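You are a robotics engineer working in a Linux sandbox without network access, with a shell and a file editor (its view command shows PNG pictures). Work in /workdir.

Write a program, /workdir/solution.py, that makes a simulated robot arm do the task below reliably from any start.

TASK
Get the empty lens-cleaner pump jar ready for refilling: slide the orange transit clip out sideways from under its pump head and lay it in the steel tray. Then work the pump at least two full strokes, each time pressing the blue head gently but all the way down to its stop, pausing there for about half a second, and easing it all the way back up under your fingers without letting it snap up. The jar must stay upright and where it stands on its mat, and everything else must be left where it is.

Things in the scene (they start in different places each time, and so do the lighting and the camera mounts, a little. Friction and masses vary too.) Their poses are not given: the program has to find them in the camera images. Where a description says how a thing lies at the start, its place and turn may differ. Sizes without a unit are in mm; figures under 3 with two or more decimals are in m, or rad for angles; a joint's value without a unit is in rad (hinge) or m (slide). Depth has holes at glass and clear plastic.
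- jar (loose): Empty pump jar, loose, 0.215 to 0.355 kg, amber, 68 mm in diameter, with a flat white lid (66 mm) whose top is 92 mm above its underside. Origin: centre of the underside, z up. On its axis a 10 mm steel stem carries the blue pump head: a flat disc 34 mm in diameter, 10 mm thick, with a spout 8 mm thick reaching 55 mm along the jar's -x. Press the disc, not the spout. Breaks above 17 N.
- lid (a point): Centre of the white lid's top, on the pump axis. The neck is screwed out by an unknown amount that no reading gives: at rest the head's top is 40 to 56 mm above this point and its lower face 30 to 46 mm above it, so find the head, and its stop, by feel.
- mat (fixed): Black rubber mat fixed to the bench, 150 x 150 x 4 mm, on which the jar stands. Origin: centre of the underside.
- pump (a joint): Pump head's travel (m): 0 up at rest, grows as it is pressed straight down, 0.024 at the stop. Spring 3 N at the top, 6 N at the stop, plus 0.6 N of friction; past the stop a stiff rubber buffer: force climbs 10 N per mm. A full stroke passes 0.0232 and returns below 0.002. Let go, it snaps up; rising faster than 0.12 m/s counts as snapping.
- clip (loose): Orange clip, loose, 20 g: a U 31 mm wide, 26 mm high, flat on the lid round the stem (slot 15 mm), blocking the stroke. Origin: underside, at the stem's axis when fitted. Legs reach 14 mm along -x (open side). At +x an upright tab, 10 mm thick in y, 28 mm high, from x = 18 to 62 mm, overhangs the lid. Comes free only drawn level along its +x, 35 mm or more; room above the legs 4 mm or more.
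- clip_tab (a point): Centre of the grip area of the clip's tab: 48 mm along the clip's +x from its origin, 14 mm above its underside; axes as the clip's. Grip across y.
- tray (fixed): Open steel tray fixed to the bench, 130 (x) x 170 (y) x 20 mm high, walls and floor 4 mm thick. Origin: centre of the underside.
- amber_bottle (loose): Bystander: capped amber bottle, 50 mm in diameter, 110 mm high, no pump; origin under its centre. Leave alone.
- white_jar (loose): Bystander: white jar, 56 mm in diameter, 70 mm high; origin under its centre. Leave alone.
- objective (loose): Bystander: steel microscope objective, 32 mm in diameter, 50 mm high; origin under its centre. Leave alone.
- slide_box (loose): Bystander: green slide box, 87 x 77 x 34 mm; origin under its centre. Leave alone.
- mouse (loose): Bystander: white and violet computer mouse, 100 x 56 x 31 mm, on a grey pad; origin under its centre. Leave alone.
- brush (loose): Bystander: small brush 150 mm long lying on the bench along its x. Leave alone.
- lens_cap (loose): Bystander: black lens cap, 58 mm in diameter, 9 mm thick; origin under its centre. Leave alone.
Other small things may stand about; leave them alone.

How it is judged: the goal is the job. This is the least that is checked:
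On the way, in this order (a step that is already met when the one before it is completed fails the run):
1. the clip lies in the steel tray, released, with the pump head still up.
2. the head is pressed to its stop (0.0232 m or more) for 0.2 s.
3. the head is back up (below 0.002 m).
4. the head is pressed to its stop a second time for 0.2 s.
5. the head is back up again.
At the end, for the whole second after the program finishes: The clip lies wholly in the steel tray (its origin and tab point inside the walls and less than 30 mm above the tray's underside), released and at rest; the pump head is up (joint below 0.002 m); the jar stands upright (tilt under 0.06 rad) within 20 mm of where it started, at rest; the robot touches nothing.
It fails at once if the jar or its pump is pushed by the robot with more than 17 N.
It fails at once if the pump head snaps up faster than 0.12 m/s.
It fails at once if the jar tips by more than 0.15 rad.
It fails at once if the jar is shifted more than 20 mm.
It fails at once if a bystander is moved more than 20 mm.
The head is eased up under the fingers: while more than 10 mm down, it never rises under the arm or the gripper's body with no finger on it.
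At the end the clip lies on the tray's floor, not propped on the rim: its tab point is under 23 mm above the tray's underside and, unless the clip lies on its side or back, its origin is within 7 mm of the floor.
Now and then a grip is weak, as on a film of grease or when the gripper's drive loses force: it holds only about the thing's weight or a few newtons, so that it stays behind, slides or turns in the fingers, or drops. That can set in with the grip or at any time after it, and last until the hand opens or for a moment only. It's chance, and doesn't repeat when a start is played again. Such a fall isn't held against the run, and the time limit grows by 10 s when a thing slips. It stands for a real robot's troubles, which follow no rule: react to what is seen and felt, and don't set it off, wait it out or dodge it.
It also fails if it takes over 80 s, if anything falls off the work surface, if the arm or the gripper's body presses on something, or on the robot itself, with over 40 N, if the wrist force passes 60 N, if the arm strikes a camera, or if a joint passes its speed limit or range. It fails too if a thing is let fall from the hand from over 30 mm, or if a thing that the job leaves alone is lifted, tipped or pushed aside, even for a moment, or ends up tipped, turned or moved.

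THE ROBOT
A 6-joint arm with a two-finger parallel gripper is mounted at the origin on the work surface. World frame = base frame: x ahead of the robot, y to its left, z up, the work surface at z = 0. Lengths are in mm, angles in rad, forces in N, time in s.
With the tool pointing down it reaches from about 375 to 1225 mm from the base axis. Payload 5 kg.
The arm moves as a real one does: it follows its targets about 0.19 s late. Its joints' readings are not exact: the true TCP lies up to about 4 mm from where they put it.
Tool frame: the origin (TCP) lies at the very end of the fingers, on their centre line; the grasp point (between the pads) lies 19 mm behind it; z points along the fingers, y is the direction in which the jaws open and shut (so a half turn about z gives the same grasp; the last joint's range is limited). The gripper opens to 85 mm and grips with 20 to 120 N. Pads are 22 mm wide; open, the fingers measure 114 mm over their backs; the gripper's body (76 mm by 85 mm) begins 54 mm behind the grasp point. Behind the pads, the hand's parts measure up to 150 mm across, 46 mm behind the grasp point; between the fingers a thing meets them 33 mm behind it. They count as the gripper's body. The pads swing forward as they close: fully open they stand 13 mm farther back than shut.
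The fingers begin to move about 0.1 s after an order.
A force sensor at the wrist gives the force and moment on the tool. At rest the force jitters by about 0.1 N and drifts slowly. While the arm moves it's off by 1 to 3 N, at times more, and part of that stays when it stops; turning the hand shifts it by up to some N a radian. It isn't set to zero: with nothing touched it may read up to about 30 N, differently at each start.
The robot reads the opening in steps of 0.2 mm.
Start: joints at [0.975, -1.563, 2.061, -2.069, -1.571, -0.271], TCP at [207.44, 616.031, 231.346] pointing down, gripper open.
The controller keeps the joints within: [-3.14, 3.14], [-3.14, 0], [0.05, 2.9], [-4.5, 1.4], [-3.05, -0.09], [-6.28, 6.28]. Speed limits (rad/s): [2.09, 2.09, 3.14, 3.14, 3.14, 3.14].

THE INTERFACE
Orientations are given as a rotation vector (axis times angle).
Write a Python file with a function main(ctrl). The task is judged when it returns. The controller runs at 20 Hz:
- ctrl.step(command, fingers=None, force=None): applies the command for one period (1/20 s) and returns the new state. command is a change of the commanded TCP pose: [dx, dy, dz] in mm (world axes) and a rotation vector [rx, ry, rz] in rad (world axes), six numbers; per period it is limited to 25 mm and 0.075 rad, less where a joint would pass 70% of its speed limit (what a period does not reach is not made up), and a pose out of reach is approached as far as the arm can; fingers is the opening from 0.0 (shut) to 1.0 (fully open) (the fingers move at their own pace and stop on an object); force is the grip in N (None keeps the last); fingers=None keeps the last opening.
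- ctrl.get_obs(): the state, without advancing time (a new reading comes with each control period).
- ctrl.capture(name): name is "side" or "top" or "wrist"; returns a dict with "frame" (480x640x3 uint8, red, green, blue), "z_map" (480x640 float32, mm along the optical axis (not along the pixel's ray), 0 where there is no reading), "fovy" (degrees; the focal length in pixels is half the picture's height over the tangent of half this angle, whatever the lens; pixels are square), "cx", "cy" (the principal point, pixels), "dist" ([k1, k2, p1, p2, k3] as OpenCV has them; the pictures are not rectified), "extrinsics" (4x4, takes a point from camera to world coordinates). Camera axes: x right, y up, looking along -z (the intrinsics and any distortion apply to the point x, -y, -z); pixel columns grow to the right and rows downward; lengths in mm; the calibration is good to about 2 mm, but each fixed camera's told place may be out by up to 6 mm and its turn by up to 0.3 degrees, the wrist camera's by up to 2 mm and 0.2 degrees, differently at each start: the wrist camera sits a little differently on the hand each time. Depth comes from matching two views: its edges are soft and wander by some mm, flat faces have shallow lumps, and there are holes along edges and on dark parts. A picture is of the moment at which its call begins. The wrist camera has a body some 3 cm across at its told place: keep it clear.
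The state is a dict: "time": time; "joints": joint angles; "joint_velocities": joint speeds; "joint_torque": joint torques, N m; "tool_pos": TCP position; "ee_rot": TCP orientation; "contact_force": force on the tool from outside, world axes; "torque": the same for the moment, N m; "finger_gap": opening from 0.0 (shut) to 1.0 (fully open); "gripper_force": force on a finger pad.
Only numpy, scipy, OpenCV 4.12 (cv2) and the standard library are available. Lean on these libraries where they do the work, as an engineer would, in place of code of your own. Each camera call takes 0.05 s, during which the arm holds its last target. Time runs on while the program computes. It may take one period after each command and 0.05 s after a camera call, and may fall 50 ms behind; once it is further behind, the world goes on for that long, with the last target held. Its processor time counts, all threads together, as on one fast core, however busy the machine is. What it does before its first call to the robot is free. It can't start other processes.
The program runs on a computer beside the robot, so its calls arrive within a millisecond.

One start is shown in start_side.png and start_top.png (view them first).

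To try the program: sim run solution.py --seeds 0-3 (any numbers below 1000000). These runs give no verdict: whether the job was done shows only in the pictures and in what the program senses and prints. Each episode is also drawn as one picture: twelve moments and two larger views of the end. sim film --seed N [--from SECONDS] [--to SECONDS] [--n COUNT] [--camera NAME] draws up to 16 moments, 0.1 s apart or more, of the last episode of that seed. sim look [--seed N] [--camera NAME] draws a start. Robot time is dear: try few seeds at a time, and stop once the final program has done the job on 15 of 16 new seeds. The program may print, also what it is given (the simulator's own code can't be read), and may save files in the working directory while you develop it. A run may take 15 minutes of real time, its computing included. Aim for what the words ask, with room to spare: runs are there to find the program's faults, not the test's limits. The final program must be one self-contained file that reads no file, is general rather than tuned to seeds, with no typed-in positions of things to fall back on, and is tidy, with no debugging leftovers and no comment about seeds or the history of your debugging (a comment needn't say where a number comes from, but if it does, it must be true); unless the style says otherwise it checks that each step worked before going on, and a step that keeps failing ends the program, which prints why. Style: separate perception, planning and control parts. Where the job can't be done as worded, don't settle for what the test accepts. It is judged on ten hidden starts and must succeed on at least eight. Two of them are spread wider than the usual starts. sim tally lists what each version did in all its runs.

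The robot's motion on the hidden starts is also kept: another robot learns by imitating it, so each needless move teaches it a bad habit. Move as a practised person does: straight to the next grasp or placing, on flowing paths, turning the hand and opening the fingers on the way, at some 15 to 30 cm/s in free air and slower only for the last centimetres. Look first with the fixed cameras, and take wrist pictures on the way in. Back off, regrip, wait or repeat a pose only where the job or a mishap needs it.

View /workdir/start_side.png

View /workdir/start_top.png

```bash
cd /workdir; ls -la; sim --help; sim run --help; sim look --help; nproc; python3 -V
```

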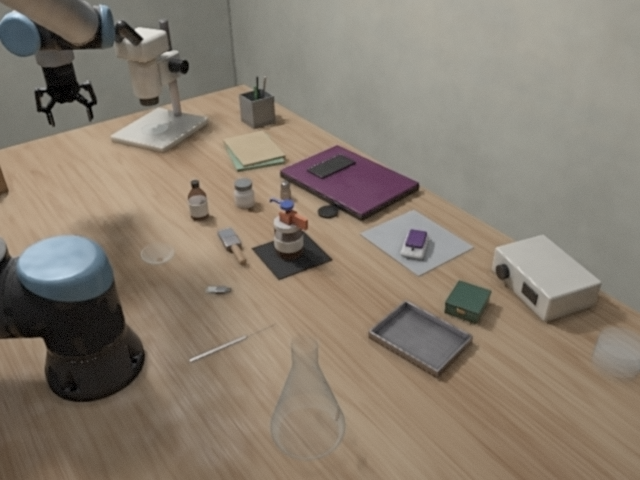

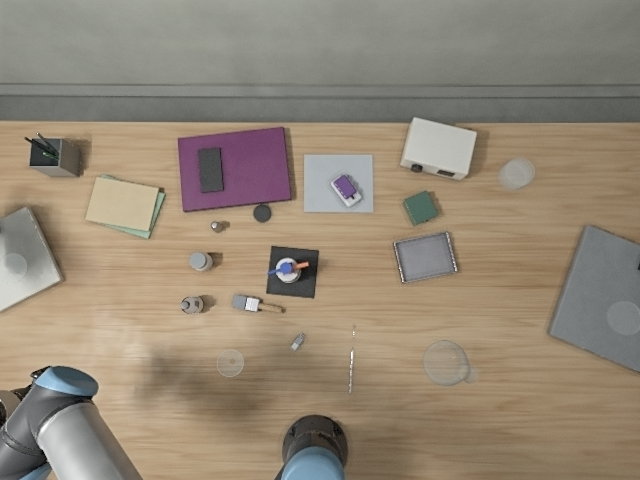

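```text
total 736
drwxr-xr-x  3 agent agent   4096 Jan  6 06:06 .
drwxr-xr-x 23 root  root    4096 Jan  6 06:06 ..
drwxr-xr-x  2 agent agent   4096 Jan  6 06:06 pics
-rw-r--r--  1 agent agent 377500 Jan  1  1970 start_side.png
-rw-r--r--  1 agent agent 359113 Jan  1  1970 start_top.png
usage: sim [-h] {run,look,film,tally} ...

positional arguments:
  {run,look,film,tally}

options:
  -h, --help            show this help message and exit
usage: sim run [-h] [--seeds SEEDS] [--film] program

positional arguments:
  program

options:
  -h, --help     show this help message and exit
  --seeds SEEDS
  --film
usage: sim look [-h] [--seed SEED] [--camera CAMERA]

options:
  -h, --help       show this help message and exit
  --seed SEED
  --camera CAMERA
4
Python 3.13.15
```

```bash
cd /workdir; mkdir -p d; cat > cap.py <<'E'
import numpy as np, pickle, time
def main(ctrl):
    o=ctrl.get_obs(); print(o)
    d={n:ctrl.capture(n) for n in ("side","top","wrist")}
    d['obs']=o
    for n in ("side","top","wrist"):
        print(n,{k:v for k,v in d[n].items() if k not in('frame','z_map')})
    pickle.dump(d,open(f'/workdir/d/s_{time.time():.3f}.pkl','wb'))
E
sim run cap.py --seeds 0-7 > cap.log; head -80 cap.log; ls d pics; sim film --help; sim tally
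```

```text
seed 0: ran (1.45 s)
  peaks (forces smoothed over 0.04 s; joint_speed as a share of its limit): {'wrist_N': 0.04, 'joint_speed': 0.0}
  printed:
    {'time': 0.0, 'joints': array([ 0.9749832 , -1.56330918,  2.06123202, -2.06879358, -1.57080006,
           -0.27104342]), 'joint_velocities': array([ 0.00112143, -0.00065989, -0.00225667, -0.00125441, -0.0020651 ,
           -0.00029415]), 'joint_torque': array([ 5.21659302e-03, -4.20435525e+01, -4.14083799e+01, -4.12662715e+00,
           -2.90624171e-03,  2.21628908e-03]), 'tool_pos': array([207.43851667, 616.01091783, 231.33122296]), 'ee_rot': array([-2.55134457e+00, -1.83305922e+00, -1.11754646e-04]), 'contact_force': array([ 2.33933987,  4.47294188, -7.49069303]), 'torque': array([ 0.11100516, -0.13963587, -0.04760093]), 'gripper_force': 0.0, 'finger_gap': 1.0004683840749413}
    side {'fovy': 42.747983343280936, 'cx': 325.7920197322078, 'cy': 236.26057953371182, 'dist': array([-0.04156444,  0.        ,  0.        ,  0.        ,  0.        ]), 'extrinsics': array([[ 8.10451794e-01,  3.13498940e-01, -4.94859883e-01,
            -1.30146047e+02],
           [-5.85758718e-01,  4.44342721e-01, -6.77824660e-01,
            -9.66700026e+02],
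           [ 7.39007435e-03,  8.39212703e-01,  5.43753093e-01,
             8.67774554e+02],
           [ 0.00000000e+00,  0.00000000e+00,  0.00000000e+00,
             1.00000000e+00]])}
    top {'fovy': 61.18621541622205, 'cx': 321.7036794907361, 'cy': 247.2685696222814, 'dist': array([0.01407985, 0.        , 0.        , 0.        , 0.        ]), 'extrinsics': array([[-7.33227534e-03,  9.92145869e-01, -1.24871184e-01,
             4.20117520e+02],
           [-9.99971304e-01, -7.03698485e-03,  2.80568725e-03,
            -1.27030832e+01],
           [ 1.90493438e-03,  1.24888173e-01,  9.92168995e-01,
             1.24454485e+03],
           [ 0.00000000e+00,  0.00000000e+00,  0.00000000e+00,
             1.00000000e+00]])}
    wrist {'fovy': 69.15919618424853, 'cx': 312.74662524105884, 'cy': 236.87001059638507, 'dist': array([-0.00319035,  0.        ,  0.        ,  0.        ,  0.        ]), 'extrinsics': array([[ 9.47220599e-01,  3.08362982e-01,  8.76664619e-02,
             2.21730805e+02],
           [-3.20581926e-01,  9.10598383e-01,  2.60840590e-01,
             6.84840712e+02],
           [ 6.04643562e-04, -2.75177863e-01,  9.61393144e-01,
             3.73398772e+02],
           [ 0.00000000e+00,  0.00000000e+00,  0.00000000e+00,
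             1.00000000e+00]])}
seed 1: ran (1.45 s)
  peaks (forces smoothed over 0.04 s; joint_speed as a share of its limit): {'wrist_N': 0.04, 'joint_speed': 0.0}
  printed:
    {'time': 0.0, 'joints': array([ 0.97500352, -1.56329056,  2.06120368, -2.06881381, -1.57079432,
           -0.27098968]), 'joint_velocities': array([-0.00040498,  0.00041611, -0.00193112, -0.00042762,  0.0021824 ,
            0.00163182]), 'joint_torque': array([ 6.41851289e-03, -4.20508205e+01, -4.14056367e+01, -4.12580404e+00,
            3.21847443e-03,  5.16066403e-03]), 'tool_pos': array([207.43738609, 616.03489215, 231.33960469]), 'ee_rot': array([-2.55136244e+00, -1.83300742e+00, -1.52789582e-04]), 'contact_force': array([ 0.65966637, -4.28077675, -1.93202413]), 'torque': array([-0.03747876,  0.02231444, -0.04629551]), 'gripper_force': 0.0, 'finger_gap': 1.0004683840749413}
    side {'fovy': 42.747983343280936, 'cx': 325.7920197322078, 'cy': 236.26057953371182, 'dist': array([-0.04156444,  0.        ,  0.        ,  0.        ,  0.        ]), 'extrinsics': array([[ 7.98486272e-01,  3.47571683e-01, -4.91542062e-01,
            -1.30937709e+02],
           [-6.01610530e-01,  4.30845326e-01, -6.72634429e-01,
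            -9.52032229e+02],
           [-2.20100810e-02,  8.32806238e-01,  5.53126863e-01,
             8.83268388e+02],
           [ 0.00000000e+00,  0.00000000e+00,  0.00000000e+00,
             1.00000000e+00]])}
    top {'fovy': 61.18621541622205, 'cx': 321.7036794907361, 'cy': 247.2685696222814, 'dist': array([0.01407985, 0.        , 0.        , 0.        , 0.        ]), 'extrinsics': array([[-2.03577350e-02,  9.90917216e-01, -1.32923414e-01,
             4.01722626e+02],
           [-9.99790089e-01, -2.04842813e-02,  4.15537972e-04,
            -2.44921163e+00],
           [-2.31107687e-03,  1.32903971e-01,  9.91126225e-01,
             1.26625659e+03],
           [ 0.00000000e+00,  0.00000000e+00,  0.00000000e+00,
             1.00000000e+00]])}
    wrist {'fovy': 69.15919618424853, 'cx': 312.74662524105884, 'cy': 236.87001059638507, 'dist': array([-0.00319035,  0.        ,  0.        ,  0.        ,  0.        ]), 'extrinsics': array([[ 9.47220599e-01,  3.08362982e-01,  8.76664619e-02,
             2.21729763e+02],
           [-3.20581926e-01,  9.10598383e-01,  2.60840590e-01,
             6.84841083e+02],
           [ 6.04643562e-04, -2.75177863e-01,  9.61393144e-01,
             3.73395402e+02],
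           [ 0.00000000e+00,  0.00000000e+00,  0.00000000e+00,
             1.00000000e+00]])}
seed 2: ran (1.45 s)
  peaks (forces smoothed over 0.04 s; joint_speed as a share of its limit): {'wrist_N': 0.04, 'joint_speed': 0.0}
  printed:
    {'time': 0.0, 'joints': array([ 0.97503087, -1.56328986,  2.06121675, -2.06879548, -1.57081643,
           -0.27097338]), 'joint_velocities': array([-0.00068023, -0.00096201,  0.00135744,  0.00046065,  0.00111286,
           -0.00191719]), 'joint_torque': array([ 5.23650408e-03, -4.20557062e+01, -4.14085965e+01, -4.12673764e+00,
           -2.40332035e-03, -3.99321044e-03]), 'tool_pos': array([207.4187551 , 616.0265123 , 231.32884477]), 'ee_rot': array([-2.55137815e+00, -1.83304007e+00, -1.17441821e-04]), 'contact_force': array([-0.17511443, -1.61760184, -6.43272554]), 'torque': array([ 0.05366878,  0.08977501, -0.02250066]), 'gripper_force': 0.0, 'finger_gap': 1.0004683840749413}
    side {'fovy': 42.747983343280936, 'cx': 325.7920197322078, 'cy': 236.26057953371182, 'dist': array([-0.04156444,  0.        ,  0.        ,  0.        ,  0.        ]), 'extrinsics': array([[ 7.97258250e-01,  3.33454533e-01, -5.03177262e-01,
            -1.33883715e+02],
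           [-6.03562595e-01,  4.53563888e-01, -6.55737747e-01,
            -9.48957508e+02],
           [ 9.56431155e-03,  8.26491303e-01,  5.62868235e-01,
             9.05469289e+02],
           [ 0.00000000e+00,  0.00000000e+00,  0.00000000e+00,
             1.00000000e+00]])}
    top {'fovy': 61.18621541622205, 'cx': 321.7036794907361, 'cy': 247.2685696222814, 'dist': array([0.01407985, 0.        , 0.        , 0.        , 0.        ]), 'extrinsics': array([[ 1.20840979e-02,  9.91619929e-01, -1.28623056e-01,
             4.12989398e+02],
           [-9.99572457e-01,  1.54045179e-02,  2.48516524e-02,
d:
s_1799215616.563.pkl
s_1799215616.817.pkl
s_1799215617.516.pkl
s_1799215620.663.pkl
s_1799215628.719.pkl
s_1799215628.784.pkl
s_1799215628.821.pkl
s_1799215633.016.pkl

pics:
usage: sim film [-h] [--seed SEED] [--from START] [--to STOP] [--n N]
                [--camera CAMERA]

options:
  -h, --help       show this help message and exit
  --seed SEED
  --from START
  --to STOP
  --n N
  --camera CAMERA
version 1, cap.py: 8 runs, on seeds 0-7; peak wrist force 0 N, highest fall 0 mm, largest shift of a thing to be left alone 0 mm
The program as it stands hasn't run.
```

```bash
cd /workdir; cat > v.py <<'E'
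import pickle,glob,cv2,numpy as np
fs=sorted(glob.glob('d/s_*.pkl'))
D=[pickle.load(open(f,'rb')) for f in fs]
def mos(ims,c): return np.vstack([np.hstack(ims[i:i+c]) for i in range(0,len(ims),c)])
cv2.imwrite('top.png',mos([cv2.resize(d['top']['frame'][100:400,120:520,::-1],None,fx=1.25,fy=1.25) for d in D],4))
cv2.imwrite('side.png',mos([d['side']['frame'][100:420,100:580,::-1] for d in D],4))
d=D[0]
def zc(z,a,b): 
    im=cv2.applyColorMap(np.clip((z-a)/(b-a)*255,0,255).astype(np.uint8),cv2.COLORMAP_TURBO); im[z==0]=0; return im
cv2.imwrite('w.png',mos([d['wrist']['frame'][...,::-1],zc(d['wrist']['z_map'],50,500),zc(d['top']['z_map'],1100,1350),zc(d['side']['z_map'],900,2200)],2))
from scipy.spatial.transform import Rotation as R
o=d['obs'];T=np.eye(4);T[:3,:3]=R.from_rotvec(o['ee_rot']).as_matrix();T[:3,3]=o['tool_pos']
print(T.round(3));print((np.linalg.inv(T)@d['wrist']['extrinsics']).round(3))
E
python3 v.py
```

View /workdir/top.png

View /workdir/side.png

View /workdir/w.png

```text
[[ 3.19000e-01  9.48000e-01  0.00000e+00  2.07437e+02]
 [ 9.48000e-01 -3.19000e-01  0.00000e+00  6.16035e+02]
 [ 0.00000e+00  0.00000e+00 -1.00000e+00  2.31340e+02]
 [ 0.00000e+00  0.00000e+00  0.00000e+00  1.00000e+00]]
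[[-2.00000e-03  9.61000e-01  2.75000e-01  6.97840e+01]
 [ 1.00000e+00  2.00000e-03 -0.00000e+00 -8.40900e+00]
 [-1.00000e-03  2.75000e-01 -9.61000e-01 -1.42049e+02]
 [ 0.00000e+00  0.00000e+00  0.00000e+00  1.00000e+00]]
```

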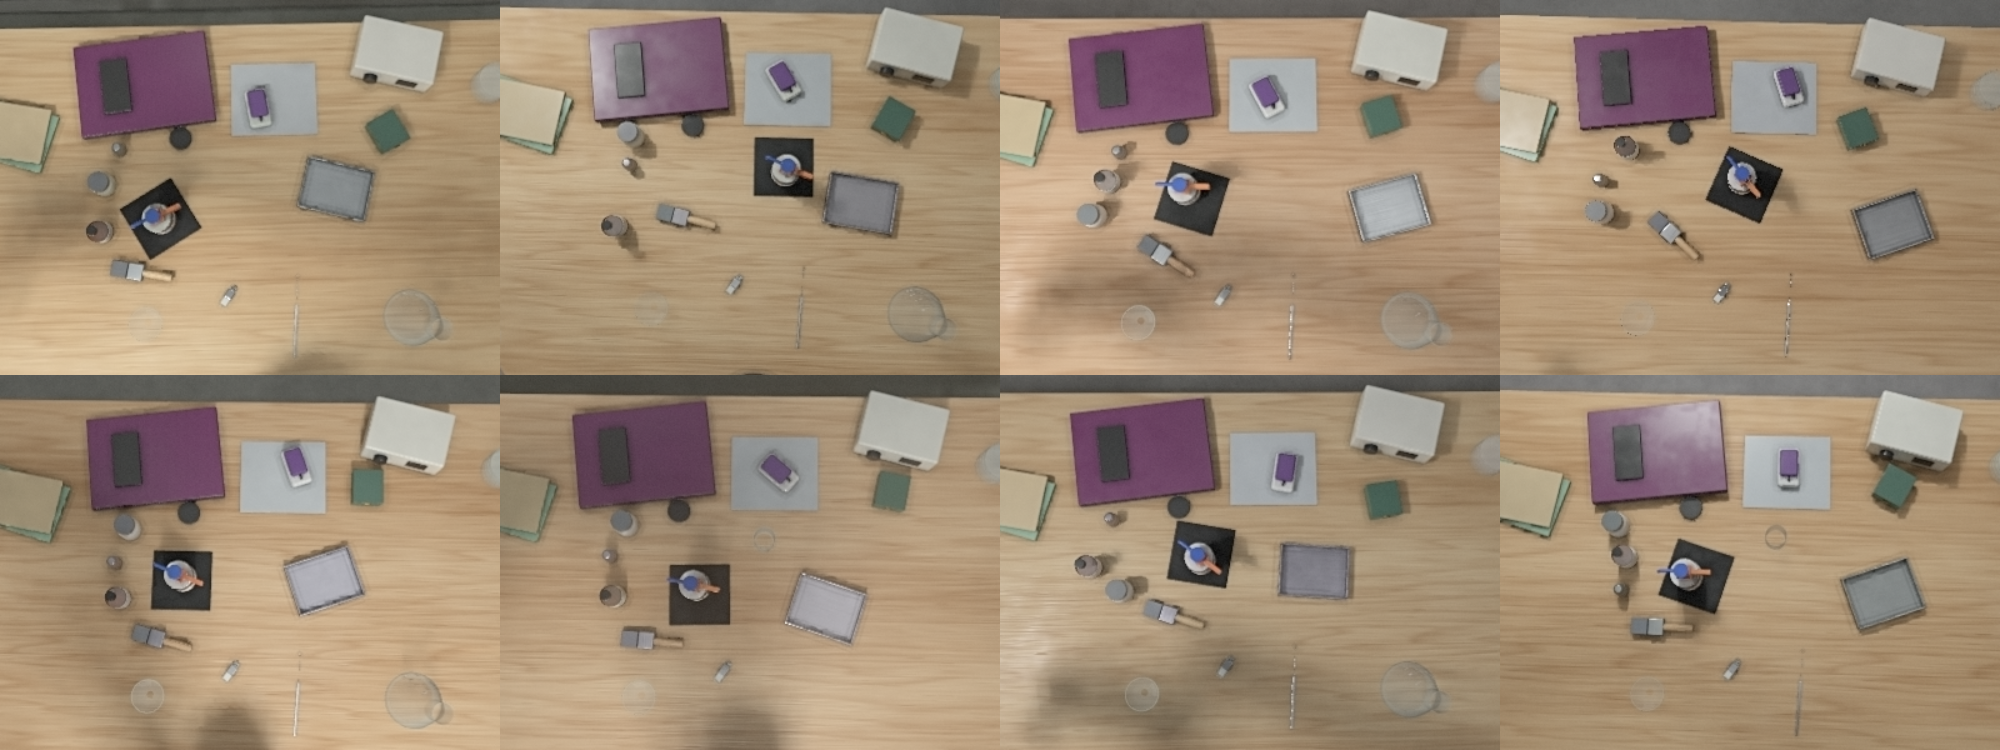

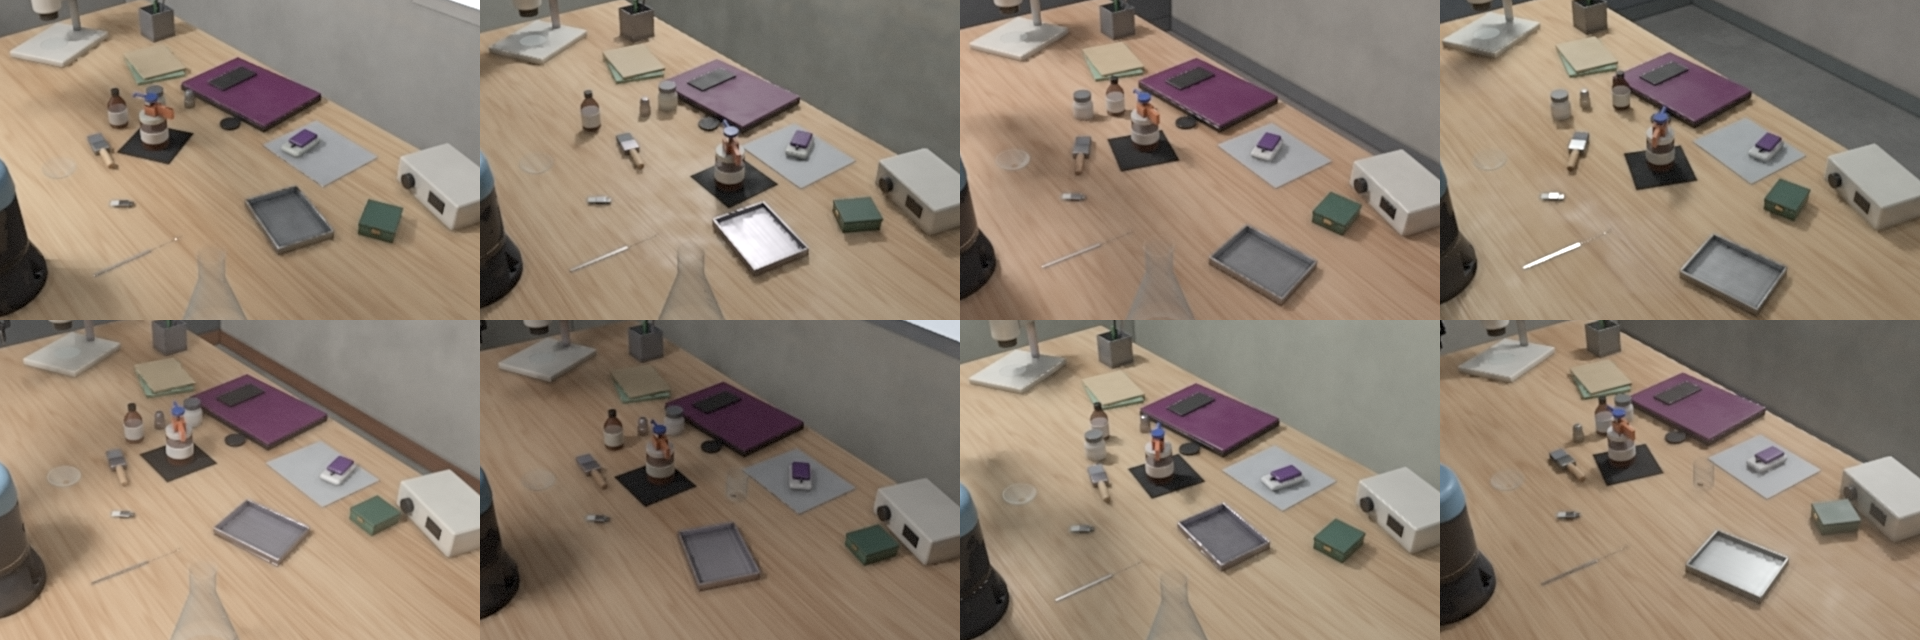

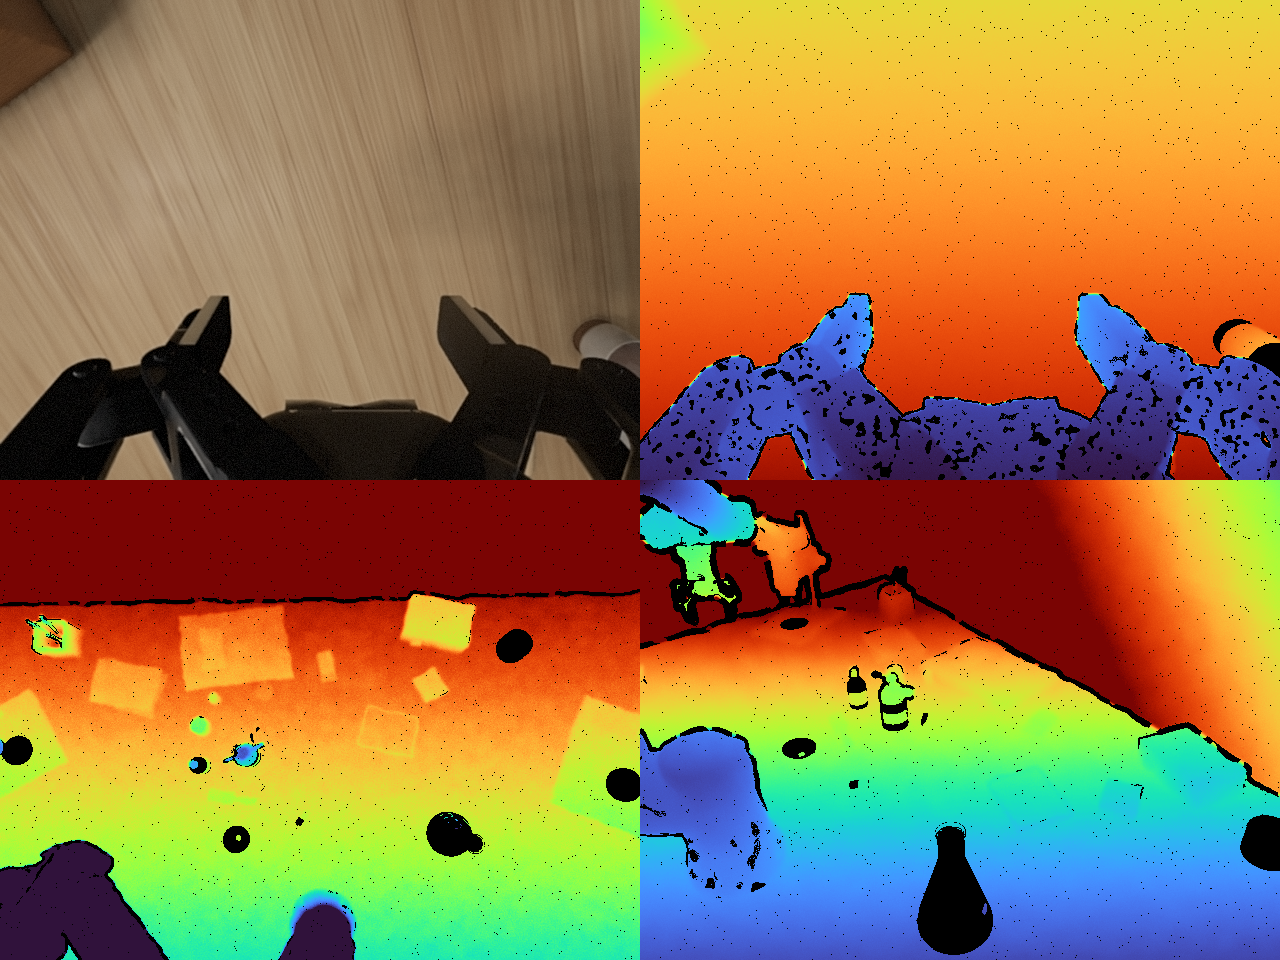

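```bash
cd /workdir; cat > common.py <<'E'
import pickle,glob,cv2,numpy as np
def mos(ims,c):
    ims=list(ims)
    while len(ims)%c: ims.append(np.zeros_like(ims[0]))
    return np.vstack([np.hstack(ims[i:i+c]) for i in range(0,len(ims),c)])
def zc(z,a,b): 
    im=cv2.applyColorMap(np.clip((np.nan_to_num(z)-a)/(b-a)*255,0,255).astype(np.uint8),cv2.COLORMAP_TURBO); im[(z==0)|np.isnan(z)]=0; return im
def cloud(c):
    f=240/np.tan(np.radians(c['fovy'])/2);K=np.array([[f,0,c['cx']],[0,f,c['cy']],[0,0,1]])
    u,v=np.meshgrid(np.arange(640.),np.arange(480.))
    n=cv2.undistortPoints(np.stack([u,v],-1).reshape(-1,1,2),K,np.array(c['dist'])).reshape(480,640,2)
    z=np.where(c['z_map']>0,c['z_map'],np.nan)
    P=np.stack([n[...,0]*z,-n[...,1]*z,-z],-1);E=c['extrinsics']
    return P@E[:3,:3].T+E[:3,3]
E
cat > v.py <<'E'
from common import *
D=[pickle.load(open(f,'rb')) for f in sorted(glob.glob('d/s_*.pkl'))]
ims=[];z=[]
for d in D:
    c=d['top'];P=cloud(c);h=cv2.cvtColor(c['frame'],cv2.COLOR_RGB2HSV)
    ims.append(cv2.resize(zc(P[170:330,180:500,2],-10,25),None,fx=1.5,fy=1.5))
    ims.append(cv2.resize(zc(h[170:330,180:500,1]+.1,0,160),None,fx=1.5,fy=1.5))
    m=(h[...,0]>105)&(h[...,0]<125)&(h[...,1]>110)&(P[...,2]>100)
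    v,u=np.nonzero(m);u,v=int(np.median(u)),int(np.median(v));print(m.sum(),np.median(P[m],0),np.median(h[m],0), np.nanmedian(P[300:340,340:420,2]),np.median(h[300:340,340:420],(0,1)))
    s=np.s_[v-25:v+25,u-25:u+35]
    z+= [cv2.resize(a,None,fx=6,fy=6,interpolation=0) for a in (c['frame'][s][...,::-1],zc(P[s][...,2],60,160))]
cv2.imwrite('a.png',mos(ims,4));cv2.imwrite('b.png',mos(z,4))
E
python3 v.py
```

View /workdir/a.png

View /workdir/b.png

```text
58 [486.75712769 222.02109862 142.91026761] [112. 130. 143.] -1.5029413042545912 [ 17.  88. 187.]
58 [586.08734553 -67.17425389 149.48363121] [112.  128.5 138. ] 4.303545336470506 [ 17.  82. 168.]
61 [560.23979875 146.7753022  146.11710733] [112. 126. 181.] 1.0740685151060916 [ 15.  84. 162.]
69 [585.09059463  10.56996446 146.96641177] [113. 134. 150.] 7.643930396352744 [ 16.  94. 163.]
62 [531.07865489 182.77718879 144.30561225] [111.  128.  156.5] -3.8577861078613296 [ 16.  79. 205.]
7 [508.89141348 119.05941526 145.20537156] [114. 113. 129.] -0.9761591818883062 [ 16.  75. 186.]
73 [562.88418773 112.46148973 130.70352132] [112. 134. 160.] -6.8687336671889625 [ 17.  77. 163.]
65 [526.28768005 167.43692542 145.91703995] [112. 128. 166.] -2.9621496168695103 [ 17.  84. 171.]
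```

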